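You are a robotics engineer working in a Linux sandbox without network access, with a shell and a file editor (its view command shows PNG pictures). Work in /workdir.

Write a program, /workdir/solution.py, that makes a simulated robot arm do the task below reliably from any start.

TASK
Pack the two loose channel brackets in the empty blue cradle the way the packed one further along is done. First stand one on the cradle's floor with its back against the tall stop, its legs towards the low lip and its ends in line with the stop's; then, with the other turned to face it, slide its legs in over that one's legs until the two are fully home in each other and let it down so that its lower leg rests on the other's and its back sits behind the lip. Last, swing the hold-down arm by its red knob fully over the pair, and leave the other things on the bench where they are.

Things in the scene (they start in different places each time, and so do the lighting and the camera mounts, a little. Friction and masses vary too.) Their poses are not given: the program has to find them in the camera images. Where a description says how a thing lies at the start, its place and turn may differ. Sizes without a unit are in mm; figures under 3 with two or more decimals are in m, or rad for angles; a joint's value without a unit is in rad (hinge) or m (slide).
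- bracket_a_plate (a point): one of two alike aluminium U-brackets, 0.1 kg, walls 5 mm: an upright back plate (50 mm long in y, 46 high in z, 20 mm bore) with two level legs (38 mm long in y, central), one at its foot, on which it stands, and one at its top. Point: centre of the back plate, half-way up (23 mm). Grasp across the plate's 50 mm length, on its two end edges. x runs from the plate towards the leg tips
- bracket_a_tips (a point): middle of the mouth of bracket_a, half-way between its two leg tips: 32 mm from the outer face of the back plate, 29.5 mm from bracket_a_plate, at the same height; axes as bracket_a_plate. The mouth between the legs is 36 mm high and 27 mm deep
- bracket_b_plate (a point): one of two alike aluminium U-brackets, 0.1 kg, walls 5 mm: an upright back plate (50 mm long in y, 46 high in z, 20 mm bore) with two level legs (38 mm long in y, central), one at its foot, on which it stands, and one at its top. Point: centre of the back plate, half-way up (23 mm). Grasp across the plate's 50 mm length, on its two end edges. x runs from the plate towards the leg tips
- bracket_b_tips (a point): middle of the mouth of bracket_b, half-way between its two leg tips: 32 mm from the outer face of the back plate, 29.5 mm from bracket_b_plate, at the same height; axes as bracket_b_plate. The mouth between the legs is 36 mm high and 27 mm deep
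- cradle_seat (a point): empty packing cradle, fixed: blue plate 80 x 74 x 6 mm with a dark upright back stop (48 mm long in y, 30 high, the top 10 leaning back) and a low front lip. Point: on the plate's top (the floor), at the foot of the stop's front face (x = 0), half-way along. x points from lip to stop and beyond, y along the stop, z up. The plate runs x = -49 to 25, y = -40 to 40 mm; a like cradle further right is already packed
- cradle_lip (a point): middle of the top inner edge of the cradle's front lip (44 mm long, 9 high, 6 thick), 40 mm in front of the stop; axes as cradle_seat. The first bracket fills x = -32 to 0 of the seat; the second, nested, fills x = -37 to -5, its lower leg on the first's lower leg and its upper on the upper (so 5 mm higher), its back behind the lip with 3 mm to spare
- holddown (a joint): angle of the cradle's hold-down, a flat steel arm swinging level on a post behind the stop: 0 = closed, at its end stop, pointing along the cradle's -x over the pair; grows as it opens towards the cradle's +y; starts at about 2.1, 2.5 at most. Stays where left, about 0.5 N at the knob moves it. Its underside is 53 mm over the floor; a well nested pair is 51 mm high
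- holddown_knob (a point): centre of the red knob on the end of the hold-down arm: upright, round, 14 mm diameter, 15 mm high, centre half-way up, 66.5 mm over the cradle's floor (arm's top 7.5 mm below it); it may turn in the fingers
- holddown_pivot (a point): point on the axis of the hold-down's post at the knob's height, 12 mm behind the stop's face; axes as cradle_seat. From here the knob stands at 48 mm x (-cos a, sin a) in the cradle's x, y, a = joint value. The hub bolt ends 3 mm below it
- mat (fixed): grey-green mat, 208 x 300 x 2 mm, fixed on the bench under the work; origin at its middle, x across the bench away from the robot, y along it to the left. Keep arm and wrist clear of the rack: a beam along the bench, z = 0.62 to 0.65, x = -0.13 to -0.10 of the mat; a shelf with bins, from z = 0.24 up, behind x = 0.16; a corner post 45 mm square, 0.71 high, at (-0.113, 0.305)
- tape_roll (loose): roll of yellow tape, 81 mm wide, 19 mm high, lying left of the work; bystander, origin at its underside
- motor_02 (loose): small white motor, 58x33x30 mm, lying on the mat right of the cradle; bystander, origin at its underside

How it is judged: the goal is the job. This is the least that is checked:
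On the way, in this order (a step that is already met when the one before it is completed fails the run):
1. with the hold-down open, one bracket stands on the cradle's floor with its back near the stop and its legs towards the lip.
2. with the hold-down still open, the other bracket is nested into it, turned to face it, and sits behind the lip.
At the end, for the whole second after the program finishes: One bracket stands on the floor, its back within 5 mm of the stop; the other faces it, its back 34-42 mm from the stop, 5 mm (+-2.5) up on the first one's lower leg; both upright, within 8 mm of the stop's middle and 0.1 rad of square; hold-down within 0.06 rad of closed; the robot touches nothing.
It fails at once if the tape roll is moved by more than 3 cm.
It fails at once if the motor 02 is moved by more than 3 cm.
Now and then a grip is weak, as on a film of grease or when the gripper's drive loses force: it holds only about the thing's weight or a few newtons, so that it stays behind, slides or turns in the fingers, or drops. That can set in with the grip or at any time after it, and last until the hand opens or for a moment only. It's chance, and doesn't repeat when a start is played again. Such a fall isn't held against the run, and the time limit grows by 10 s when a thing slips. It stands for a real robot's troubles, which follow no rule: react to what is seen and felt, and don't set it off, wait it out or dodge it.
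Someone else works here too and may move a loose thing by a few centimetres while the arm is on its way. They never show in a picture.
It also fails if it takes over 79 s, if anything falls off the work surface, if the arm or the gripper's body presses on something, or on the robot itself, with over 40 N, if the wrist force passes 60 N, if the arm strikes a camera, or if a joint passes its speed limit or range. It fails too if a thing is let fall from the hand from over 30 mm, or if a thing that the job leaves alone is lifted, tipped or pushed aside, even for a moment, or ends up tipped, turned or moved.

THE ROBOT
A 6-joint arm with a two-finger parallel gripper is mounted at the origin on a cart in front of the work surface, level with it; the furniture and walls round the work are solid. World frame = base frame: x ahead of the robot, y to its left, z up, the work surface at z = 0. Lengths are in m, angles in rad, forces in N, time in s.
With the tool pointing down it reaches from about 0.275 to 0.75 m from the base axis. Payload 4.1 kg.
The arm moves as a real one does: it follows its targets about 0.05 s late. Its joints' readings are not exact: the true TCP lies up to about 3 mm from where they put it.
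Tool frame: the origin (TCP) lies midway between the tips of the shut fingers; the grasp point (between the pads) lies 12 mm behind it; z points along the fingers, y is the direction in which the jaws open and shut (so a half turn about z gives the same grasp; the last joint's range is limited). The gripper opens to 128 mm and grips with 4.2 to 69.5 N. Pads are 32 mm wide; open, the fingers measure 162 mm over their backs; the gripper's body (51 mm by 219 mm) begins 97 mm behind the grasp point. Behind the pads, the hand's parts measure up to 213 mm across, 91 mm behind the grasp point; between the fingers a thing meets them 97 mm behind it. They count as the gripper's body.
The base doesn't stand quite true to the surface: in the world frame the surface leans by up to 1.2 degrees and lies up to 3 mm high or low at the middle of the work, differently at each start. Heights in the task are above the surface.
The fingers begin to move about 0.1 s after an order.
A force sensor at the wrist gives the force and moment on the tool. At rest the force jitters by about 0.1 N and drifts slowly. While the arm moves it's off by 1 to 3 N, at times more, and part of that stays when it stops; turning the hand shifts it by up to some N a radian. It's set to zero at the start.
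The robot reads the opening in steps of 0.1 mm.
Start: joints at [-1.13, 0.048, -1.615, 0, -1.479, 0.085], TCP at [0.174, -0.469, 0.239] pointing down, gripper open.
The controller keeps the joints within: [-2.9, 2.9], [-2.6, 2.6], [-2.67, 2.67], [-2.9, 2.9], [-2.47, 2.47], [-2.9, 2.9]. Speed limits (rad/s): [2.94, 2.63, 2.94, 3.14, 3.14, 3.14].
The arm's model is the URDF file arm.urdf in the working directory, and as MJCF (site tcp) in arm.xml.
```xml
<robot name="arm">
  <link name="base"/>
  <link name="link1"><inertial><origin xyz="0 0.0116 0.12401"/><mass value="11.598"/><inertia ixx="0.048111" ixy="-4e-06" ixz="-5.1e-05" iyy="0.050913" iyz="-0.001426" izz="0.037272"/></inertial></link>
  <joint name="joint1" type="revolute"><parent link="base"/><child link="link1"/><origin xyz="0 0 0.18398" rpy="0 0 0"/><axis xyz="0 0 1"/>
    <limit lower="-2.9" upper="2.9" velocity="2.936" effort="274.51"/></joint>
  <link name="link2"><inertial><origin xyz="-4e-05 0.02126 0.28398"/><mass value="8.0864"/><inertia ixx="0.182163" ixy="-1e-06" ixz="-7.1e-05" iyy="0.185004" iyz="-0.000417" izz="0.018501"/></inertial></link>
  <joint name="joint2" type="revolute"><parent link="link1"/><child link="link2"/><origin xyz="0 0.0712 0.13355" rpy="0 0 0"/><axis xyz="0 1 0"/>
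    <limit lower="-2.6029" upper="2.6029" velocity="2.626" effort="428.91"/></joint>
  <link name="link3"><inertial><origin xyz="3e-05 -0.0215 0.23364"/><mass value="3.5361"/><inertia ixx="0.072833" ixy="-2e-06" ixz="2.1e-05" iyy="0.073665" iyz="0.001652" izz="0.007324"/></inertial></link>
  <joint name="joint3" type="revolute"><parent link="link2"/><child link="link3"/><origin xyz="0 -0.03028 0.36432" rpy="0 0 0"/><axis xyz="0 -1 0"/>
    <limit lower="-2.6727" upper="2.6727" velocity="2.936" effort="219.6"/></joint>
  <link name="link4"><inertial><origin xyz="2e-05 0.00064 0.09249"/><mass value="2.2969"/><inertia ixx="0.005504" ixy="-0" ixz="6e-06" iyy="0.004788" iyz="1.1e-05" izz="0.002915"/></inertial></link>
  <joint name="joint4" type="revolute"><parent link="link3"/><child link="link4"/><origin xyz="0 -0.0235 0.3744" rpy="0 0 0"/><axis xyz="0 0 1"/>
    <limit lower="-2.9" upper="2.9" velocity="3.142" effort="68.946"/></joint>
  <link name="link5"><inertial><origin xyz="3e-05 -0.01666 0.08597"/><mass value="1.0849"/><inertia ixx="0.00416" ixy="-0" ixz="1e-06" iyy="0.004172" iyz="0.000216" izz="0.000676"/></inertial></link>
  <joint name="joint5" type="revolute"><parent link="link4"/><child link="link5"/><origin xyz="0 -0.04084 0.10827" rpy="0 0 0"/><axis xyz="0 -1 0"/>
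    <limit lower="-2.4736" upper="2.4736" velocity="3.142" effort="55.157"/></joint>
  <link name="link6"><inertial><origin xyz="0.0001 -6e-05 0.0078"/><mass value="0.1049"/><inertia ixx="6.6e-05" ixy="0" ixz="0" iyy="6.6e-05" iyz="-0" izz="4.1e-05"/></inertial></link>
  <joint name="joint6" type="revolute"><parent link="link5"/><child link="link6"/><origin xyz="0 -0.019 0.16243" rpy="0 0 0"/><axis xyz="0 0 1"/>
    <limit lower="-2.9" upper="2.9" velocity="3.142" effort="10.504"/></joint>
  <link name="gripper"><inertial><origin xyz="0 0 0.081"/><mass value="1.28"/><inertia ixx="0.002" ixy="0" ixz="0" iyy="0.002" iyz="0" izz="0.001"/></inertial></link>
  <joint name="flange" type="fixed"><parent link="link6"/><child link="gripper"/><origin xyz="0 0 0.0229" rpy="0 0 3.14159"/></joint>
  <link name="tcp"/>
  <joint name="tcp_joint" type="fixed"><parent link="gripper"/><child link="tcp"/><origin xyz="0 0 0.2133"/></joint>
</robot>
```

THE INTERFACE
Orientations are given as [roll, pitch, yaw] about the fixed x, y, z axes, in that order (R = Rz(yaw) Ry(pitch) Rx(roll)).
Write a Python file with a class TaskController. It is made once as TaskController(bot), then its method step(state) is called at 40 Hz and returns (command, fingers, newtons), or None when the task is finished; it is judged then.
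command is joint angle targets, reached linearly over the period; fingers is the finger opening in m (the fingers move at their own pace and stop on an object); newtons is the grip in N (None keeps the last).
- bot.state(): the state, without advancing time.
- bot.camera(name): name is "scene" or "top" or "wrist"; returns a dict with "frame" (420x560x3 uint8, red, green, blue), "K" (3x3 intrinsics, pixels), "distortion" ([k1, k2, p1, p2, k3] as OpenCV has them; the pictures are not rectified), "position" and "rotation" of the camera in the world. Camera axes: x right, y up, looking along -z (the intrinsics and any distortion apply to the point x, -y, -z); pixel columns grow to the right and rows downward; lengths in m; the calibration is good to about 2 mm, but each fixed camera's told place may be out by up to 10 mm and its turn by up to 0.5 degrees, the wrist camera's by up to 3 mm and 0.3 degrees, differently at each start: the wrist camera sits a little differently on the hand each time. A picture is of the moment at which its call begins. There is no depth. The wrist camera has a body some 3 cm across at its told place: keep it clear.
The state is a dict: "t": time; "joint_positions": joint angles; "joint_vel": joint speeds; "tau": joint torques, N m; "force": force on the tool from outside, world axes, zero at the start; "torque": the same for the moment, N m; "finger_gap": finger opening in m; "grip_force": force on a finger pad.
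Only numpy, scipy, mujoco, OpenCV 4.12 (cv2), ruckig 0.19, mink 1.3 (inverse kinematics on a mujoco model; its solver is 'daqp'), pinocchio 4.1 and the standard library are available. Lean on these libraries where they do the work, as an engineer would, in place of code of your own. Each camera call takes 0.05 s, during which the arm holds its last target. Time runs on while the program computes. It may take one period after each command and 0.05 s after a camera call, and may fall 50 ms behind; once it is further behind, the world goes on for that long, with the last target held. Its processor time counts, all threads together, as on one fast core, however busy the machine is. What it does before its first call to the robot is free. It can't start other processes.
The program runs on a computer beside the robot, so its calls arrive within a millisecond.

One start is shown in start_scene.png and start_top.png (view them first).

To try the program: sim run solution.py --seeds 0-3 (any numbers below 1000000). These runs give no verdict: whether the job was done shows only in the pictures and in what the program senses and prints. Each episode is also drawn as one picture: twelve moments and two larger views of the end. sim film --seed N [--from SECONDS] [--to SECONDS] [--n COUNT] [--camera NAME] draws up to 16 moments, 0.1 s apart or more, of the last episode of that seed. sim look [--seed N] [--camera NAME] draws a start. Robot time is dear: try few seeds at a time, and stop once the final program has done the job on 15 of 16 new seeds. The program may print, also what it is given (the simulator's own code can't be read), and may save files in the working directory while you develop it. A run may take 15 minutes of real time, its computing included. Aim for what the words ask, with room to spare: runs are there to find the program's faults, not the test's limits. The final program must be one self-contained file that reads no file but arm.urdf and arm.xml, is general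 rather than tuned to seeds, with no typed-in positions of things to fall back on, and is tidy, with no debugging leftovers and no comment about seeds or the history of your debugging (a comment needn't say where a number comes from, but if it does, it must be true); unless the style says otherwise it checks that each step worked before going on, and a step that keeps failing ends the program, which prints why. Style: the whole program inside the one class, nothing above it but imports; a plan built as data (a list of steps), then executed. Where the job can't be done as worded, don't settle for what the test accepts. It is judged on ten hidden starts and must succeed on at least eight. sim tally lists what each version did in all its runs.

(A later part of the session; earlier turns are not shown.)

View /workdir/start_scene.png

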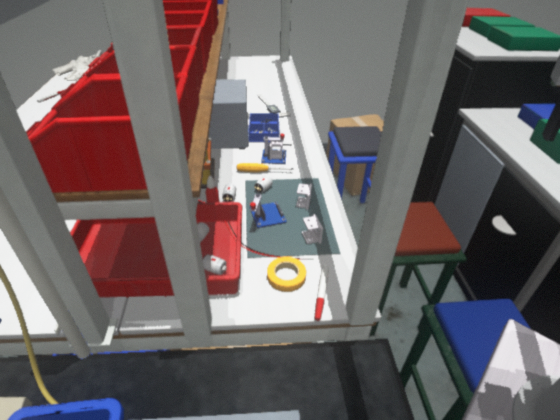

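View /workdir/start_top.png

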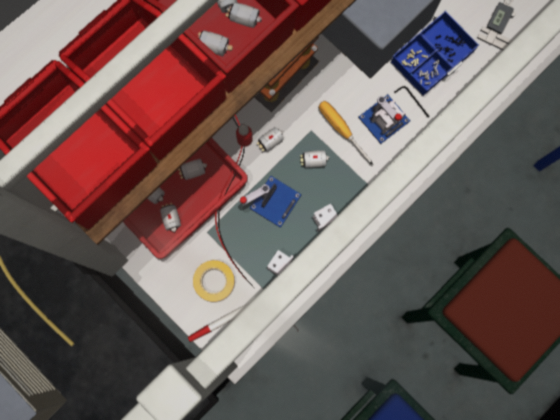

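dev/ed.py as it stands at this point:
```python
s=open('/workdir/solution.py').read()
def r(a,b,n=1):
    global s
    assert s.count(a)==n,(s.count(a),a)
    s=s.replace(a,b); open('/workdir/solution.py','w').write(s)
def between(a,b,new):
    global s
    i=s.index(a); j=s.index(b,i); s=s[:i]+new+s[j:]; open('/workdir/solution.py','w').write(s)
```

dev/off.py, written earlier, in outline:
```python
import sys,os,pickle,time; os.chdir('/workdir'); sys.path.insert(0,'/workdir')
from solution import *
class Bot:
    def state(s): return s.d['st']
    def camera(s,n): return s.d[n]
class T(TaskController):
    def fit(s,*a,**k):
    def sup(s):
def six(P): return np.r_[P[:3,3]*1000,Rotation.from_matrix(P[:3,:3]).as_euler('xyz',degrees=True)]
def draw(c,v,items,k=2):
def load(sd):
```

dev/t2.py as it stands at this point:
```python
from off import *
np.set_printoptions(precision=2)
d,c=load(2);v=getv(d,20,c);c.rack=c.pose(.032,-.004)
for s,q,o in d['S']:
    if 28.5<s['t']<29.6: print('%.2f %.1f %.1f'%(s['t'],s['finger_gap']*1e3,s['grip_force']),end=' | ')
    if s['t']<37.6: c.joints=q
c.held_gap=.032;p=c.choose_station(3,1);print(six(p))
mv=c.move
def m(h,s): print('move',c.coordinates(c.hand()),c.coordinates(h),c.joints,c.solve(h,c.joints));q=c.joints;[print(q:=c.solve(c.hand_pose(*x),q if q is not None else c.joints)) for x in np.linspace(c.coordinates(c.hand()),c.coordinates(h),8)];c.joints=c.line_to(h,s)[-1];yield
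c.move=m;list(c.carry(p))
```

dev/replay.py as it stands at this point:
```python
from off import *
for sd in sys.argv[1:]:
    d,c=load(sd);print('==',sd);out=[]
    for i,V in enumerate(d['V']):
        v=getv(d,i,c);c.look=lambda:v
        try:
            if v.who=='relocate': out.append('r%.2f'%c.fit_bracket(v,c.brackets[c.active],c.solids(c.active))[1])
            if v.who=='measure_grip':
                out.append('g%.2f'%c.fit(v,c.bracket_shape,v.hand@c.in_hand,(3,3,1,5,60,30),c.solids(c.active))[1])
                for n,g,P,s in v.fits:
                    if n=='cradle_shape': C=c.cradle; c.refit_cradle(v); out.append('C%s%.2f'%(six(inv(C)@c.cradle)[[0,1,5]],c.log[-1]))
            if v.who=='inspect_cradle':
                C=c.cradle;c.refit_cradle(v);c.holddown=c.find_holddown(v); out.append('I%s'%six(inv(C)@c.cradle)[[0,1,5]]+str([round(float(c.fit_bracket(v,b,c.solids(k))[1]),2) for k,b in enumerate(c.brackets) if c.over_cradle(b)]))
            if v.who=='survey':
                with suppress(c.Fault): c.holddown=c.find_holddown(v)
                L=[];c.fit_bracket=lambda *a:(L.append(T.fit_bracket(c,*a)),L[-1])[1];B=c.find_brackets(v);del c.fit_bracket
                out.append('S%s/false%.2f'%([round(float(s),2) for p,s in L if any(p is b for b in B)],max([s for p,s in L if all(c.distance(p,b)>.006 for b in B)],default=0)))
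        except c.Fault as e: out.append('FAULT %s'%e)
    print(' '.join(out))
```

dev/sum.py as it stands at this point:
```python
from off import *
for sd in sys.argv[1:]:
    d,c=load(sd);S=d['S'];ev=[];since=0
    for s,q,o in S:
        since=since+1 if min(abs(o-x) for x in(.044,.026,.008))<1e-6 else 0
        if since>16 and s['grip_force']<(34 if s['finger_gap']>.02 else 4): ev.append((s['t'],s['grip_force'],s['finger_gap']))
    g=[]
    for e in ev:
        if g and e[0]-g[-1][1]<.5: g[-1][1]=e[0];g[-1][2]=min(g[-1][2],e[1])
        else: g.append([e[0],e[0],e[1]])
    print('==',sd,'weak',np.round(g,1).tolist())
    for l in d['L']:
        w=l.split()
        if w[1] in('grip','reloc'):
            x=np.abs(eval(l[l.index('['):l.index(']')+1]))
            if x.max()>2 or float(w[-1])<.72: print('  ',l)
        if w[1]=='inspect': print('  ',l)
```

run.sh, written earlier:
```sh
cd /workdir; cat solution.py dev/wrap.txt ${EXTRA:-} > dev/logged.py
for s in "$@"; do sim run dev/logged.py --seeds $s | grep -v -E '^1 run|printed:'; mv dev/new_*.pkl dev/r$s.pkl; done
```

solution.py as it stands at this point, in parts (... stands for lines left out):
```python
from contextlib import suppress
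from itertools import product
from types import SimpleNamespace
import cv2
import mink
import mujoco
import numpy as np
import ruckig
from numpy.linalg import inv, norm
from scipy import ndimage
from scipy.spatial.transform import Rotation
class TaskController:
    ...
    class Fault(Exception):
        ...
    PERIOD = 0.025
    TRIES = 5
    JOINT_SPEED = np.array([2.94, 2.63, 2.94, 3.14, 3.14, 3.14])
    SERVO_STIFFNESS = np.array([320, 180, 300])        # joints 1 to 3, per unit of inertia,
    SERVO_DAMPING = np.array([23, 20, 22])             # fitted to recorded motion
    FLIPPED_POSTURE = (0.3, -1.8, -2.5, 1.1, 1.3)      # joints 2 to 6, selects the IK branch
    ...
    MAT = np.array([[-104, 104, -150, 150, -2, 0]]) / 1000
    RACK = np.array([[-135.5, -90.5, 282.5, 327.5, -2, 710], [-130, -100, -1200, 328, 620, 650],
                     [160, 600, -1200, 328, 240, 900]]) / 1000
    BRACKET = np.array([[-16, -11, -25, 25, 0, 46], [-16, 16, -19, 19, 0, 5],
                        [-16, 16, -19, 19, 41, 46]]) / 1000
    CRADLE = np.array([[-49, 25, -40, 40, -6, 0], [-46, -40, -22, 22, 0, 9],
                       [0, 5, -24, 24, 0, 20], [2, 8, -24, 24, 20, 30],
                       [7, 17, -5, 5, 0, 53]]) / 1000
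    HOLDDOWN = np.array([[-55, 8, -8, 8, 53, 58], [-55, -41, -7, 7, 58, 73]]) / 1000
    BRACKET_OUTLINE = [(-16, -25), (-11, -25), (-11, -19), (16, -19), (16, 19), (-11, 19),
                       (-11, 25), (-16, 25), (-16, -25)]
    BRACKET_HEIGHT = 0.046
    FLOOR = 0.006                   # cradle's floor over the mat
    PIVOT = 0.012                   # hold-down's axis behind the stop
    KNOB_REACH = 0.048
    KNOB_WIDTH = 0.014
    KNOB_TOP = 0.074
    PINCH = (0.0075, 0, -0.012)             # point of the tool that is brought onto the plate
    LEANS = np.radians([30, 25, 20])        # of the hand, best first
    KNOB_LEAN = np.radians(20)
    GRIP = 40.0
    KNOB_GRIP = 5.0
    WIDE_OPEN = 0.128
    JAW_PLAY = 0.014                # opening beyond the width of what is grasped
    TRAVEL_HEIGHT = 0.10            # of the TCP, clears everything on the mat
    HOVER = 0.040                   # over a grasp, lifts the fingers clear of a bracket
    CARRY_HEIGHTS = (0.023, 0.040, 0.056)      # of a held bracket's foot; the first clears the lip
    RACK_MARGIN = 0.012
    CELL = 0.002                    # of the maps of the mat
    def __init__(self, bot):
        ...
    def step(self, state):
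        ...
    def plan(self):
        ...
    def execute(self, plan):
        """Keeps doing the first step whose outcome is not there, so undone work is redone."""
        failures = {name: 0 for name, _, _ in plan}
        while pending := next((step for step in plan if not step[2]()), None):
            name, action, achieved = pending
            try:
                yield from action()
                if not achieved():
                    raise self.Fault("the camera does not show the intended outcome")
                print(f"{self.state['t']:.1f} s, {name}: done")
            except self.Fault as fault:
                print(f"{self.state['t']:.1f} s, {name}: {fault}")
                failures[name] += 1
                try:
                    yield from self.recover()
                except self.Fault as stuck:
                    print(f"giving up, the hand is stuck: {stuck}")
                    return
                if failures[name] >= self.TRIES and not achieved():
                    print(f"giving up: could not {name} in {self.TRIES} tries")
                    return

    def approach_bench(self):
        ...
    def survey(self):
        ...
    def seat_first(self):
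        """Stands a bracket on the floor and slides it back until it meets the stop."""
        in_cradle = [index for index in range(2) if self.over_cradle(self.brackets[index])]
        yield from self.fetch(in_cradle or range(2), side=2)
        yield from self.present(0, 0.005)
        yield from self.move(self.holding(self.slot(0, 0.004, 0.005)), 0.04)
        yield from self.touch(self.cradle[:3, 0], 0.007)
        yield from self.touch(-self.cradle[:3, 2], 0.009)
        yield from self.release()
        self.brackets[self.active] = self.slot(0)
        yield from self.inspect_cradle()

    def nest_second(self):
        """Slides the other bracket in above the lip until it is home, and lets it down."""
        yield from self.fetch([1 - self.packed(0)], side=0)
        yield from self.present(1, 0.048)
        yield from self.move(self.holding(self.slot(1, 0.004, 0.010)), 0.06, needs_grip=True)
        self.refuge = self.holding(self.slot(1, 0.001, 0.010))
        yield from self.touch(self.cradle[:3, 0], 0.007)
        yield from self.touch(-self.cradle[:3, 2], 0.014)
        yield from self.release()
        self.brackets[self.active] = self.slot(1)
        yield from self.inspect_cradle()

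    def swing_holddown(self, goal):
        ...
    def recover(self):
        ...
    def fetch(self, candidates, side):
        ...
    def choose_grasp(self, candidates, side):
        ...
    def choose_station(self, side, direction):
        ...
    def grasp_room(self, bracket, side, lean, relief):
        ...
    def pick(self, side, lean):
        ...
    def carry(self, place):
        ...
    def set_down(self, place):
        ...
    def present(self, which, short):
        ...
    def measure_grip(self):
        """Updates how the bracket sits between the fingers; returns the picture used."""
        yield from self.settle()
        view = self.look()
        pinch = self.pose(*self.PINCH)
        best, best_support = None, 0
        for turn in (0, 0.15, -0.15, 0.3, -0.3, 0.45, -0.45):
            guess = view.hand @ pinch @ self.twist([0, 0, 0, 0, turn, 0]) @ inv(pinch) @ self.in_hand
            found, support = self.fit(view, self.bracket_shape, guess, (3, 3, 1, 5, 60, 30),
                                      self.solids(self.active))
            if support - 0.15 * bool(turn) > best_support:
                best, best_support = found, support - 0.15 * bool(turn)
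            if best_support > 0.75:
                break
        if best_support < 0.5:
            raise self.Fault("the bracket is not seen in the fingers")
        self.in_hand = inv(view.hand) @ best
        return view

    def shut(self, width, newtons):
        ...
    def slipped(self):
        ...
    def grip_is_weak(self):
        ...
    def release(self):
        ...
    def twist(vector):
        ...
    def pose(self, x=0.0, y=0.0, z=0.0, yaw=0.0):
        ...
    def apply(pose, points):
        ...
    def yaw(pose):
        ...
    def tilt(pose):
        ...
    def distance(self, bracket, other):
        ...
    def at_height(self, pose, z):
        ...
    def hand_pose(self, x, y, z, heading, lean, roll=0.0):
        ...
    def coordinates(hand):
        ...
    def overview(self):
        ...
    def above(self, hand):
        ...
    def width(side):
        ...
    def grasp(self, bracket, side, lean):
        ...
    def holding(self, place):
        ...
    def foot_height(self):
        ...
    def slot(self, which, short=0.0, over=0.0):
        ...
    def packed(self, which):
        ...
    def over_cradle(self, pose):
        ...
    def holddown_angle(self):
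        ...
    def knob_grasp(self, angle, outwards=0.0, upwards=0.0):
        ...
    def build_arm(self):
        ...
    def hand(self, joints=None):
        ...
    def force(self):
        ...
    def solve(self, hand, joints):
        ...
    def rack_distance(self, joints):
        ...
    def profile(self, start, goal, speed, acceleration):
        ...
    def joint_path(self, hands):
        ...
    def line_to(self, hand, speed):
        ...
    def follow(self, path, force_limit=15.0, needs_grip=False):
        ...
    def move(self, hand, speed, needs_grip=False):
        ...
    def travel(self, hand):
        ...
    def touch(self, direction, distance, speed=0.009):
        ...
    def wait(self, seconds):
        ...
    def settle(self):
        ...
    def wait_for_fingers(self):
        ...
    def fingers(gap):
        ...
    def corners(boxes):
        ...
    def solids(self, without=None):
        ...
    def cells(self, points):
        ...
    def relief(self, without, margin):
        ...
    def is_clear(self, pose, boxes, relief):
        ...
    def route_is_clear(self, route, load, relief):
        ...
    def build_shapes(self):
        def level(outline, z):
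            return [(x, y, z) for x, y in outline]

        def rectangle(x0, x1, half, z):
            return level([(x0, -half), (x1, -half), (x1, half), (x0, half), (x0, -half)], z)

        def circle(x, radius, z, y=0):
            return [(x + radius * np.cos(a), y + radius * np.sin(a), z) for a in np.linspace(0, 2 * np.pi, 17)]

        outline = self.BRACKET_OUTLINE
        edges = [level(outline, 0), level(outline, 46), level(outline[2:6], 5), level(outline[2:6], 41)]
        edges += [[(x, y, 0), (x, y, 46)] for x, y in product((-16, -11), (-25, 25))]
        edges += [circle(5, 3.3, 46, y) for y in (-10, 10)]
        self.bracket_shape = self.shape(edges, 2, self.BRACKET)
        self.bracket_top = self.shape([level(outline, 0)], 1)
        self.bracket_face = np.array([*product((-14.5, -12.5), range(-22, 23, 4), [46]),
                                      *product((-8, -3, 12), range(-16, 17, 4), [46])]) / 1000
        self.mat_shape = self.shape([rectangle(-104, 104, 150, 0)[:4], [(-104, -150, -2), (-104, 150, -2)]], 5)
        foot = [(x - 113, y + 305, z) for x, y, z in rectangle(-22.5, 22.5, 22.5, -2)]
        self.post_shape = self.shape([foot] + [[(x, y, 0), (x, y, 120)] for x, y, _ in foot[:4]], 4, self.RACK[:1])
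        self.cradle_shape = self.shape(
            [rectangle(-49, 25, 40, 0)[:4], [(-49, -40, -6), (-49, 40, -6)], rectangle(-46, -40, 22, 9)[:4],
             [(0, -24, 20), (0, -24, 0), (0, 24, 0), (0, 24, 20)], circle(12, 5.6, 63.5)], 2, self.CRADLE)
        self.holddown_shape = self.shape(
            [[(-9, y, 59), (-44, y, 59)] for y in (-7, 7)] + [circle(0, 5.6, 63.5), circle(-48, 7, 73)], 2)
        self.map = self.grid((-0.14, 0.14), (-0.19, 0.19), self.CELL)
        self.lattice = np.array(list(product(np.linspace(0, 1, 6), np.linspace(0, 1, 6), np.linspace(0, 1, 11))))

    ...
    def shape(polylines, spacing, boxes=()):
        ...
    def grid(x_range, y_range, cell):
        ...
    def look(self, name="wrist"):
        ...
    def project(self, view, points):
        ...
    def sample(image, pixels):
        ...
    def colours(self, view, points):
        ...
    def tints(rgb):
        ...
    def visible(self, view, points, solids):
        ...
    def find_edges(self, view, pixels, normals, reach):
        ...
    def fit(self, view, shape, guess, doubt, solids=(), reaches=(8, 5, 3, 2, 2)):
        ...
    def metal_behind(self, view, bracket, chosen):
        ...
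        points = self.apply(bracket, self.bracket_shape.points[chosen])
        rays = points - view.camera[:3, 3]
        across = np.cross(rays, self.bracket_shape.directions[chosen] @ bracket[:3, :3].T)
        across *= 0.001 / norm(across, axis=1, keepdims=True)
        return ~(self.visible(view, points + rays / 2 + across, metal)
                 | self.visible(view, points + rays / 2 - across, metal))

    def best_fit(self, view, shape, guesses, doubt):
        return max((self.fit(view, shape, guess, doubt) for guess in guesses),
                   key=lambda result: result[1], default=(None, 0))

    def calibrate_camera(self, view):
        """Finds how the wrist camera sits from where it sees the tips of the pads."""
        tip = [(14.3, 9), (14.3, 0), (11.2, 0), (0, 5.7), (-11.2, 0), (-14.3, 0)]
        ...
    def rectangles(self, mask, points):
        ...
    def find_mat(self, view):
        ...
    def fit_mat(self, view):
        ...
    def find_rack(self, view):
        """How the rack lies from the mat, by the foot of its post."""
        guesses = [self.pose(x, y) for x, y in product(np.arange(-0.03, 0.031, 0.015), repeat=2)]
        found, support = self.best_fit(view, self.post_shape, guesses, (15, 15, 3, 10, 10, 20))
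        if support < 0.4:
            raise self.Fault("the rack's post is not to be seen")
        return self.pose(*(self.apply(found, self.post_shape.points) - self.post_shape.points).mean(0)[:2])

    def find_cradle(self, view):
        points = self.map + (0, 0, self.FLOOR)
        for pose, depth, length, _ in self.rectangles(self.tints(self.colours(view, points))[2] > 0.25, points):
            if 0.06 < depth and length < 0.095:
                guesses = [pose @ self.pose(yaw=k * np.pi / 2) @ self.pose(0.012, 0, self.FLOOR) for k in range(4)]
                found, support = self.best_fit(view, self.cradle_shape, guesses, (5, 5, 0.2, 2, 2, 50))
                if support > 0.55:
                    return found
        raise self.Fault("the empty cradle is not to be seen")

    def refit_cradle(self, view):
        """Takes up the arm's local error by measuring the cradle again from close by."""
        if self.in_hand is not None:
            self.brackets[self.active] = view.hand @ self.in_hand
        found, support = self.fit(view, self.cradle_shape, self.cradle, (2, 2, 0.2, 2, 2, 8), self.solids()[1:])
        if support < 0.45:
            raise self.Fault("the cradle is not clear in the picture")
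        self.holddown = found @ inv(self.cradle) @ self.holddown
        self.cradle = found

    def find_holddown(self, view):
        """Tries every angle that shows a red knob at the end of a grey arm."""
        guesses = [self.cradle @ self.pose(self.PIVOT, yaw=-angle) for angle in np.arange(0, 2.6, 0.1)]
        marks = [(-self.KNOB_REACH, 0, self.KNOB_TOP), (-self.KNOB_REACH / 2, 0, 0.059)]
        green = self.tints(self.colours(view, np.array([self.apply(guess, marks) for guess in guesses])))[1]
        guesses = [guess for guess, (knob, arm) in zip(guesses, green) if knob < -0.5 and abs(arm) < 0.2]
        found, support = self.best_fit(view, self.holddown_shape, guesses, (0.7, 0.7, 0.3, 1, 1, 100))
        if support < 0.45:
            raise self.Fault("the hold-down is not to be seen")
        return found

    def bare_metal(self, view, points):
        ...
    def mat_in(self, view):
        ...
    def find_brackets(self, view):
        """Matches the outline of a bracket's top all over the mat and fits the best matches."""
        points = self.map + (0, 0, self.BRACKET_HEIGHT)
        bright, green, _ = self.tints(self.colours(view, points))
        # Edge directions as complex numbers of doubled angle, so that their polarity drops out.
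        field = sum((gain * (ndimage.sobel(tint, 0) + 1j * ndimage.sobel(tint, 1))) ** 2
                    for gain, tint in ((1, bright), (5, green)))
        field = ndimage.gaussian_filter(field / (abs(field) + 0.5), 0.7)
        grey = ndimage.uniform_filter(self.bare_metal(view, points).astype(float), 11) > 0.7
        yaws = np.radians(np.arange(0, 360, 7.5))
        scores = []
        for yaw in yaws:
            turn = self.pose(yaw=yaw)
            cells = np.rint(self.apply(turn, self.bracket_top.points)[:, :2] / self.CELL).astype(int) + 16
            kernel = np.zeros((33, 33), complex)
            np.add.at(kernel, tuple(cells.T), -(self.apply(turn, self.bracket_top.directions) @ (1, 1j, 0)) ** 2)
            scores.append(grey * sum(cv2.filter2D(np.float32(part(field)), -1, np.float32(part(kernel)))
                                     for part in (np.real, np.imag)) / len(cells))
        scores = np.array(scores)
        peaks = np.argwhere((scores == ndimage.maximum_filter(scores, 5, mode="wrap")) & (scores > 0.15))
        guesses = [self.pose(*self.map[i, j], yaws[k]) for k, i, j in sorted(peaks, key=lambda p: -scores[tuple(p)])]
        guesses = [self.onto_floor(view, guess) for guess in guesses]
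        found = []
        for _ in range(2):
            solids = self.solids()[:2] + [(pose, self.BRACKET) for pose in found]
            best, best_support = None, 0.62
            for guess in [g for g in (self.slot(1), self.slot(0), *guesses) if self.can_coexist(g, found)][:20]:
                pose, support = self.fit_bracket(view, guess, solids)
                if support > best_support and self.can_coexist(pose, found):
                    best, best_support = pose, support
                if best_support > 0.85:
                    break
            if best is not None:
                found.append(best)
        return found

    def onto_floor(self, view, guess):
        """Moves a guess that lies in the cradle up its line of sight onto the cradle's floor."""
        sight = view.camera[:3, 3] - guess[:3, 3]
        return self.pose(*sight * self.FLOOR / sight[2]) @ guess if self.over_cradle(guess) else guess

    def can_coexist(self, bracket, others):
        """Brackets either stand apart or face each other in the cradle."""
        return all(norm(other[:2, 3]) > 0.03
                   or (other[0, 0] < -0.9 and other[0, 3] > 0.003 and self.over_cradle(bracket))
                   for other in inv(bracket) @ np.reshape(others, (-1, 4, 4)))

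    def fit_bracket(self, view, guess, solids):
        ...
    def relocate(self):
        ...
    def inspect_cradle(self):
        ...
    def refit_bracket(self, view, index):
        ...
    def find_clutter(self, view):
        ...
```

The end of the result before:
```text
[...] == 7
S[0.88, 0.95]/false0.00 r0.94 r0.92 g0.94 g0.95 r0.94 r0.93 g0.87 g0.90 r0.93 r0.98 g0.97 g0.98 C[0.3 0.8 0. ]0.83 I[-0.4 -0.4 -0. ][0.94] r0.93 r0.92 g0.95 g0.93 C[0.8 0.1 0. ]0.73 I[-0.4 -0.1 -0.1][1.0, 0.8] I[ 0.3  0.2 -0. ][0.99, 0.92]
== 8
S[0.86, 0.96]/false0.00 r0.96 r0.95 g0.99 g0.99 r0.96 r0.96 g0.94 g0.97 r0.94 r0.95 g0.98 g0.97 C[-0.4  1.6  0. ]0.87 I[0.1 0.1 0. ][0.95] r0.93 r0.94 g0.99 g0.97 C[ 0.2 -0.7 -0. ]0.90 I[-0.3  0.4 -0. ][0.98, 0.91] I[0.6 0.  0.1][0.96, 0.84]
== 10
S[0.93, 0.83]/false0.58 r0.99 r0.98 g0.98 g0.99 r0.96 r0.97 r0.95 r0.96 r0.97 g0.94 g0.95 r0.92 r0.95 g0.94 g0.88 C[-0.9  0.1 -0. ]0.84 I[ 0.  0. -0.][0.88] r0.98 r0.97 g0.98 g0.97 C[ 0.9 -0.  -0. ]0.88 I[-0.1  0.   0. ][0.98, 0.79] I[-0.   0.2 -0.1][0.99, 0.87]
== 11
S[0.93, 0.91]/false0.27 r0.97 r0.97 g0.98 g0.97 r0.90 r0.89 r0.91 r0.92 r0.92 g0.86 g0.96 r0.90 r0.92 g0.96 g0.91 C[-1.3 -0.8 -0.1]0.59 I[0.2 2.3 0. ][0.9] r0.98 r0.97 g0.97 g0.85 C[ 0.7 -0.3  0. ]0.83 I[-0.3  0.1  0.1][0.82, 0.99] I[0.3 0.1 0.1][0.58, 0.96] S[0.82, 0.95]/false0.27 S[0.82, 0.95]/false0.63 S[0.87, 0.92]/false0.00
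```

```bash
cd /workdir/dev; python - <<'E'
from ed import *
between("        found, support = self.fit(view, self.cradle_shape, self.cradle","    def find_holddown",'''        guesses = [self.cradle @ self.pose(y=y) for y in (0, -0.0015, 0.0015)]
        found, support = self.best_fit(view, self.cradle_shape, guesses, (2, 2, 0.2, 2, 2, 8),
                                       self.solids()[1:], (4, 3, 2, 2))
        if support > 0.68:
            self.holddown = found @ inv(self.cradle) @ self.holddown
            self.cradle = found

''')
r('again from close by."""','again, where it shows well."""')
r('''guesses, doubt):
        return max((self.fit(view, shape, guess, doubt) for''','''guesses, *settings):
        return max((self.fit(view, shape, guess, *settings) for''')
r("if best_support > 0.85:","if best_support > 0.9:")
r('''0.012)
        yield from self.release()
''','''0.012)
        yield from self.release()
        yield from self.move(self.pose(-0.03) @ self.hand(), 0.25)
''')
r('''        if support < 0.45:
            raise self.Fault("a bracket''','''        if support < 0.55:
            raise self.Fault("a bracket''')
r("if best_support > 0.75:","if best_support > 0.85:")
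r("0.15 * bool(turn)","0.1 * bool(turn)",2)
r("if best_support < 0.5:","if best_support < 0.6:")
E
cat > t2.py <<'E'
from off import *
d,c=load(5)
for i,V in enumerate(d['V']):
  if V['who']=='survey' and i>6:
    v=getv(d,i,c);c.holddown=c.find_holddown(v);B=c.find_brackets(v);print([six(inv(c.cradle)@b) for b in B])
    for k in (0,1):
        sol=c.solids()[:2]+[(B[0],c.BRACKET)];P,s=c.fit_bracket(v,c.slot(k),sol);top=c.apply(P,c.bracket_face);seen=c.visible(v,top,sol);print(' ',k,six(inv(c.cradle)@P),s,c.log[-2:],seen.sum(),c.bare_metal(v,top[None])[0,seen].mean(),c.can_coexist(P,B[:1]))
E
cd ..; python dev/t2.py;  python dev/replay.py 7 11 | grep -o -E '(C|I)\[[^]]*\][0-9.]*' | tr '\n' ' '
```

```text
[array([-17.6,   0.2,   0.1,   0. ,   0. ,   1. ])]
  0 [ -14.8   -1.     0.     0.    -0.  -179.7] 0.9423847092152297 [np.float64(0.94), np.float64(0.83)] 15 1.0 False
  1 [-19.9  -0.6   5.    0.   -0.    0.7] 0.8406077159113388 [np.float64(0.84), np.float64(0.84)] 51 1.0 False
[array([-17.6,   0.2,   0.1,   0. ,   0. ,   0.9])]
  0 [ -14.8   -1.     0.     0.    -0.  -179.7] 0.9457317371968028 [np.float64(0.95), np.float64(0.83)] 15 1.0 False
  1 [-19.9  -0.6   5.    0.   -0.    0.6] 0.8491182998939745 [np.float64(0.85), np.float64(0.85)] 51 1.0 False
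[array([-17.5,   0.2,   0.1,   0. ,   0. ,   0.9])]
  0 [ -14.8   -1.     0.     0.    -0.  -179.7] 0.9491905496268177 [np.float64(0.95), np.float64(0.83)] 15 1.0 False
  1 [-19.8  -0.6   5.   -0.   -0.    0.6] 0.850758812882012 [np.float64(0.85), np.float64(0.85)] 51 1.0 False
[array([-17.5,   0.1,   0.1,   0. ,   0. ,   1. ])]
  0 [ -14.8   -1.     0.     0.    -0.  -179.7] 0.9524833617229068 [np.float64(0.95), np.float64(0.82)] 15 1.0 False
  1 [-19.9  -0.6   5.    0.   -0.    0.6] 0.8433414020232064 [np.float64(0.84), np.float64(0.84)] 51 1.0 False
C[0.3 1.  0. ]0.89 I[-0.4 -0.4 -0. ] C[0.8 0.1 0. ]0.71 I[-0.3 -0.1 -0. ] I[0. 0. 0.] C[-1.3  1.8 -0.1]0.86 I[0.2 2.3 0. ] C[ 0.7 -0.3  0. ]0.83 I[-0.3  0.1  0.1] I[0.3 0.1 0.1]
```

```bash
cd /workdir/dev; python - <<'E'
from ed import *
between('        """Moves a guess that lies','    def can_coexist','''        """Moves a guess in the cradle up its line of sight to the height of the slot that faces alike."""
        if not self.over_cradle(guess):
            return guess
        sight = view.camera[:3, 3] - guess[:3, 3]
        height = self.slot(int(guess[:3, 0] @ self.cradle[:3, 0] > 0.9))[2, 3]
        return self.pose(*sight * height / sight[2]) @ guess

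''')
r('''{self.TRIES} tries")
                    return
''','''{self.TRIES} tries")
                    return
        print("the brackets are packed")
''')
E
cd ..; python dev/replay.py 2 5 11 | grep -o 'S\[[^]]*\]/false[0-9.]*' | tr '\n' ' '; bash dev/run.sh 100 101 102 103 104 105 | grep -v -E 'drawn|go to the bench: done|^ *[45].. s, find the brackets: done'; python dev/sum.py 100 101 102 103 104 105 | cut -c1-125
```

```text
S[0.98, 0.94]/false0.27 S[0.88, 0.81]/false0.54 S[0.84, 0.84]/false0.50 S[0.84, 0.85]/false0.51 S[0.83, 0.85]/false0.51 S[0.96, 0.86]/false0.53 S[0.86, 0.94]/false0.60 S[0.86, 0.94]/false0.58 S[0.85, 0.95]/false0.59 S[0.85, 0.94]/false0.59 S[0.93, 0.91]/false0.27 S[0.82, 0.95]/false0.27 S[0.82, 0.95]/false0.63 S[0.87, 0.92]/false0.54 seed 100: ran (5.71 s, 0.86 s of it while the program computed)
  peaks (forces smoothed over 0.04 s; joint_speed as a share of its limit): {'wrist_N': 2.84, 'joint_speed': 0.6}
    2.7 s, go to the bench: the rack's post is not to be seen
    3.1 s, go to the bench: the rack's post is not to be seen
    3.5 s, go to the bench: the rack's post is not to be seen
    3.9 s, go to the bench: the rack's post is not to be seen
    4.2 s, go to the bench: the rack's post is not to be seen
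    giving up: could not go to the bench in 5 tries
seed 101: ran (54.73 s, 0.98 s of it while the program computed)
  peaks (forces smoothed over 0.04 s; joint_speed as a share of its limit): {'wrist_N': 10.61, 'joint_speed': 0.6}
    33.3 s, seat the first bracket: done
    43.1 s, nest the second bracket: done
    53.1 s, close the hold-down: done
    the brackets are packed
seed 102: ran (49.76 s, 0.81 s of it while the program computed)
  peaks (forces smoothed over 0.04 s; joint_speed as a share of its limit): {'wrist_N': 10.19, 'joint_speed': 0.65}
    8.4 s, seat the first bracket: the grip has gone weak
    28.5 s, seat the first bracket: done
    38.4 s, nest the second bracket: done
    48.1 s, close the hold-down: done
    the brackets are packed
seed 103: ran (46.05 s, 0.8 s of it while the program computed)
  peaks (forces smoothed over 0.04 s; joint_speed as a share of its limit): {'wrist_N': 9.0, 'joint_speed': 0.6}
    24.7 s, seat the first bracket: done
    34.8 s, nest the second bracket: done
    44.4 s, close the hold-down: done
    the brackets are packed
seed 104: ran (54.82 s, 1.07 s of it while the program computed)
  peaks (forces smoothed over 0.04 s; joint_speed as a share of its limit): {'wrist_N': 11.26, 'joint_speed': 0.6}
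    33.2 s, seat the first bracket: done
    43.2 s, nest the second bracket: done
    53.1 s, close the hold-down: done
    the brackets are packed
seed 105: ran (62.28 s, 1.12 s of it while the program computed)
  peaks (forces smoothed over 0.04 s; joint_speed as a share of its limit): {'wrist_N': 10.06, 'joint_speed': 0.6}
    28.2 s, seat the first bracket: the grip has gone weak
    40.6 s, seat the first bracket: done
    50.7 s, nest the second bracket: done
    60.6 s, close the hold-down: done
    the brackets are packed
== 100 weak []
== 101 weak []
   33.33 inspect [[-16.0, 0.1, 0.0, -0.0, 0.0, -179.9]] hd 2.016 [('c', 0.92), ('c', 0.91), ('c', 0.92), ('b', 0.94), ('b', 0
   43.09 inspect [[-21.0, -0.5, 5.1, 0.0, 0.0, -0.1], [-15.7, -0.0, 0.2, 0.1, 0.0, 180.0]] hd 1.997 [('c', 0.88), ('c', 0.9),
   53.07 inspect [[-20.9, -0.7, 5.2, -0.1, 0.0, -0.1], [-15.6, 0.2, 0.3, 0.1, 0.0, 179.6]] hd -0.000 [('c', 0.91), ('c', 0.9)
== 102 weak [[8.4, 9.0, 4.2]]
   28.52 inspect [[-15.9, 0.3, 0.0, -0.0, 0.0, 179.9]] hd 1.949 [('c', 0.86), ('c', 0.85), ('c', 0.84), ('b', 0.99), ('b', 0.
   38.40 inspect [[-15.7, 0.0, 0.1, -0.0, 0.0, -179.7], [-20.8, 0.1, 5.0, 0.0, -0.0, 0.0]] hd 1.946 [('c', 0.88), ('c', 0.89)
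   48.12 inspect [[-15.8, -0.3, 0.2, -0.0, 0.0, -179.6], [-21.0, -0.2, 5.1, 0.0, -0.0, -0.0]] hd 0.001 [('c', 0.93), ('c', 0.
== 103 weak []
   24.67 inspect [[-15.8, 0.1, 0.0, -0.0, 0.0, -179.8]] hd 1.917 [('c', 0.86), ('c', 0.84), ('c', 0.85), ('b', 0.95), ('b', 0
   34.77 inspect [[-15.5, -0.2, 0.1, -0.0, 0.1, -179.7], [-20.8, -0.1, 5.0, 0.0, -0.1, 0.3]] hd 1.939 [('c', 0.75), ('c', 0.7
   44.44 inspect [[-15.5, -0.4, 0.6, -0.1, -2.4, -179.6], [-20.6, -0.3, 5.1, 0.0, -0.2, 0.1]] hd 0.000 [('c', 0.78), ('c', 0.
== 104 weak []
   33.21 inspect [[-15.9, 0.3, 0.0, -0.0, 0.0, -179.9]] hd 2.006 [('c', 0.92), ('c', 0.92), ('c', 0.93), ('b', 0.96), ('b', 0
   43.18 inspect [[-15.6, -0.3, 0.2, -0.1, 0.0, -179.8], [-20.9, -0.4, 5.1, 0.0, -0.0, -0.1]] hd 1.970 [('c', 0.87), ('c', 0.
   53.13 inspect [[-14.7, -0.4, 0.2, -0.1, 0.0, -177.9], [-20.9, -0.5, 5.1, 0.0, -0.0, 0.0]] hd -0.000 [('c', 0.93), ('c', 0.
== 105 weak [[28.2, 28.3, 8.4]]
   32.00 reloc [-1.2, 0.2, -5.2, -0.0, -0.1, 0.1] 0.96
   40.62 inspect [[-16.0, 0.3, 0.0, -0.0, 0.0, -179.9]] hd 2.043 [('c', 0.97), ('c', 0.97), ('c', 0.97), ('b', 0.96), ('b', 0
   50.67 inspect [[-15.5, 0.2, 0.2, -0.0, 0.1, -180.0], [-20.7, 0.1, 5.1, 0.0, 0.0, 0.1]] hd 2.043 [('c', 0.85), ('c', 0.85),
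   60.58 inspect [[-15.4, 0.1, 0.2, -0.0, 0.0, -179.9], [-20.8, -0.1, 5.1, 0.0, 0.1, 0.1]] hd 0.000 [('c', 0.9), ('c', 0.88),
```

```bash
cd /workdir; cat > dev/t2.py <<'E'
from off import *
ims=[]
for sd in (100,1,2,5,6,7,8,10,11,101,102,103,104,105):
    d,c=load(sd);v=getv(d,1,c);P,s=max(((f[2],f[3]) for f in v.fits),key=lambda x:x[1]);print(sd,c.apply(c.mat@P,(-.113,.305,0))*1000,round(s,2),six(P),c.apply(c.mat,(-.113,.305,0))*1000)
    ims.append(draw(c,v,[(c.post_shape,P)])[:400,200:760])
cv2.imwrite('dev/o.png',np.vstack([np.hstack(ims[k:k+3]) for k in (0,3,6)]))
E
python dev/t2.py
```

View /workdir/dev/o.png

```text
100 [375.9  -9.9  -0.6] 0.37 [ 29.  -19.2  -0.3  -0.1   0.    0. ] [341.9 -16.8   0. ]
1 [374.5  30.6  -0.1] 0.67 [26.  -9.2 -0.8  0.1  0.2  0.1] [349.9  19.2   0. ]
2 [377.4  27.   -1.5] 0.54 [25.7 -0.9 -0.7 -0.1 -0.   0.1] [358.9  10.2   0. ]
5 [378.4  33.5  -2.6] 0.6 [27.2 22.  -0.9 -0.3 -0.1  0.1] [374.4  -0.8   0. ]
6 [376.7  31.8   0.7] 0.71 [18.4  7.9 -0.4  0.1  0.2 -0.2] [368.9  12.2   0. ]
7 [375.2  29.8  -3.1] 0.69 [31.1  2.4 -0.9 -0.3 -0.1  0. ] [354.9   6.2   0. ]
8 [376.4  30.7  -2.7] 0.6 [28.1  2.5 -1.3 -0.3 -0.   0.2] [358.9  10.2   0. ]
10 [374.2  32.6  -0.6] 0.63 [37.1 27.3 -0.7 -0.   0.1 -0.2] [366.9 -13.8   0. ]
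11 [377.7  23.1  -1.3] 0.54 [28.3 -8.4 -0.5 -0.1 -0.   0. ] [351.9   9.2   0. ]
101 [375.4  23.3  -1.5] 0.46 [25.3  2.4 -0.4 -0.2 -0.1  0.3] [359.9   5.2   0. ]
102 [377.6  30.7  -1.4] 0.46 [26.3 -0.6 -0.6 -0.1 -0.  -0.3] [357.9  11.2   0. ]
103 [377.4  25.5  -2.7] 0.54 [ 20.5 -19.8  -1.1  -0.3  -0.1   0.4] [349.9  27.2   0. ]
104 [376.7  30.4  -1.2] 0.71 [35.   0.2 -1.  -0.1  0.1 -0.1] [351.9   5.2   0. ]
105 [379.3  32.6  -1.2] 0.7 [30.9 -5.5 -0.8 -0.1  0.1  0.1] [353.9  15.2   0. ]
```

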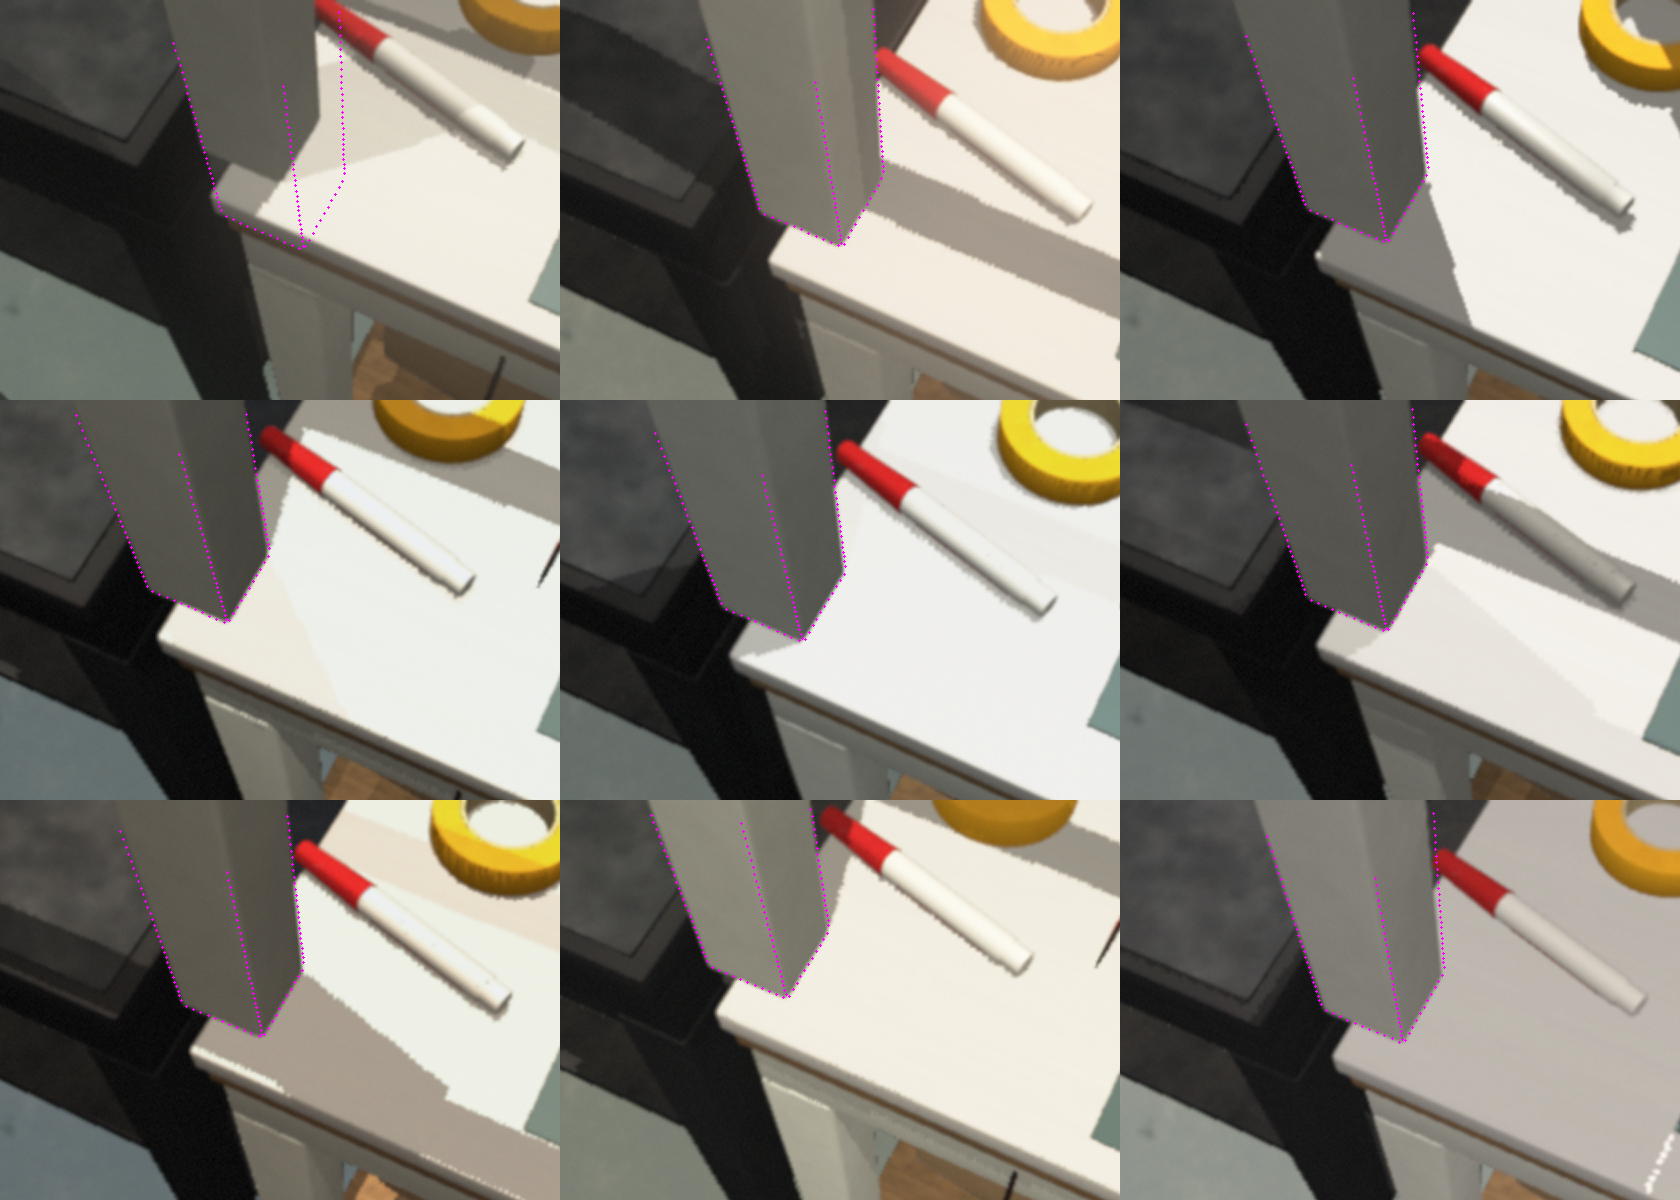

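```bash
cd /workdir/dev; python - <<'E'
from ed import *
between('        """How the rack lies from','    def find_cradle','''        """How far the rack is from its described place by the mat, if its post shows clearly."""
        guesses = [self.pose(x, y) for x, y in product(np.linspace(-0.02, 0.08, 9), np.linspace(-0.05, 0.05, 9))]
        found, support = self.best_fit(view, self.post_shape, guesses, (15, 15, 3, 20, 20, 20))
        if support < 0.55:
            return np.eye(4)
        return self.pose(*(self.apply(found, self.post_shape.points) - self.post_shape.points).mean(0)[:2])

''')
r("in foot[:4]]","in foot[1::2]]")
E
cat > t2.py <<'E'
from off import *
for sd in (100,1,2,5,6,7,8,10,11,101,102,103,104,105):
    d,c=load(sd);v=getv(d,1,c);L=[];c.fit=lambda *a:(L.append(T.fit(c,*a)),L[-1])[1];t=time.process_time();P=c.find_rack(v);t=time.process_time()-t
    w=lambda P:c.apply(c.mat@P,(-.113,.305,0))*1000
    print(sd,w(P),'%.2f false %.2f  %.2fs'%(max(s for p,s in L),max(s for p,s in L if norm(w(p)-(377,30,0))>14),t),six(c.mat),six(d['mat']))
E
cd ..; python dev/t2.py
```

```text
100 [377.5  31.1   0. ] 0.95 false 0.54  0.31s [ 637.5 -152.5    0.     0.     0.    45. ] [ 637.5 -152.5    0.     0.     0.    45. ]
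1 [374.7  30.9   0. ] 0.96 false 0.57  0.33s [ 645.5 -116.5    0.     0.     0.    45. ] [ 655.8 -128.4    2.8    0.4    0.7   45.4]
2 [377.4  29.8   0. ] 0.99 false 0.44  0.34s [ 654.5 -125.5    0.     0.     0.    45. ] [ 646.8 -127.9    1.6    0.2   -0.8   44.2]
5 [378.3  34.5   0. ] 0.84 false 0.41  0.34s [ 668.1 -140.5    0.     0.     0.    44.2] [ 673.  -138.7    1.     0.4   -0.7   44.4]
6 [376.9  31.9   0. ] 1.00 false 0.50  0.33s [ 664.5 -123.5    0.     0.     0.    45. ] [ 665.1 -119.3    4.9    0.6    0.1   44.8]
7 [375.3  31.9   0. ] 1.00 false 0.42  0.32s [ 650.5 -129.5    0.     0.     0.    45. ] [ 648.9 -130.     3.2    0.    -0.8   44.7]
8 [376.7  32.2   0. ] 0.81 false 0.45  0.34s [ 654.5 -125.5    0.     0.     0.    45. ] [ 655.9 -120.3    2.8   -0.     0.3   44.9]
10 [374.3  32.5   0. ] 0.98 false 0.42  0.34s [ 662.5 -149.5    0.     0.     0.    45. ] [ 665.9 -151.8    3.4    0.7    0.2   44.6]
11 [377.8  28.    0. ] 0.86 false 0.61  0.33s [ 647.5 -126.5    0.     0.     0.    45. ] [ 662.4 -125.5    1.1   -0.9   -0.    44.2]
101 [375.3  27.5   0. ] 0.72 false 0.53  0.33s [ 655.5 -130.5    0.     0.     0.    45. ] [ 656.  -127.8    1.6   -1.1   -0.4   45.2]
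102 [377.7  34.    0. ] 0.88 false 0.41  0.34s [ 653.5 -124.5    0.     0.     0.    45. ] [ 645.8 -129.6    0.8    0.1   -0.3   44.6]
103 [377.5  27.7   0. ] 0.98 false 0.56  0.34s [ 645.5 -108.5    0.     0.     0.    45. ] [ 647.5 -125.4    0.4   -0.4   -0.2   45.2]
104 [376.7  30.7   0. ] 0.96 false 0.54  0.33s [ 647.5 -130.5    0.     0.     0.    45. ] [ 660.8 -132.5    1.9    0.4   -0.1   44.3]
105 [379.4  32.9   0. ] 0.93 false 0.44  0.33s [ 649.5 -120.5    0.     0.     0.    45. ] [ 642.8 -133.3    6.2    0.1    0.3   45.1]
```

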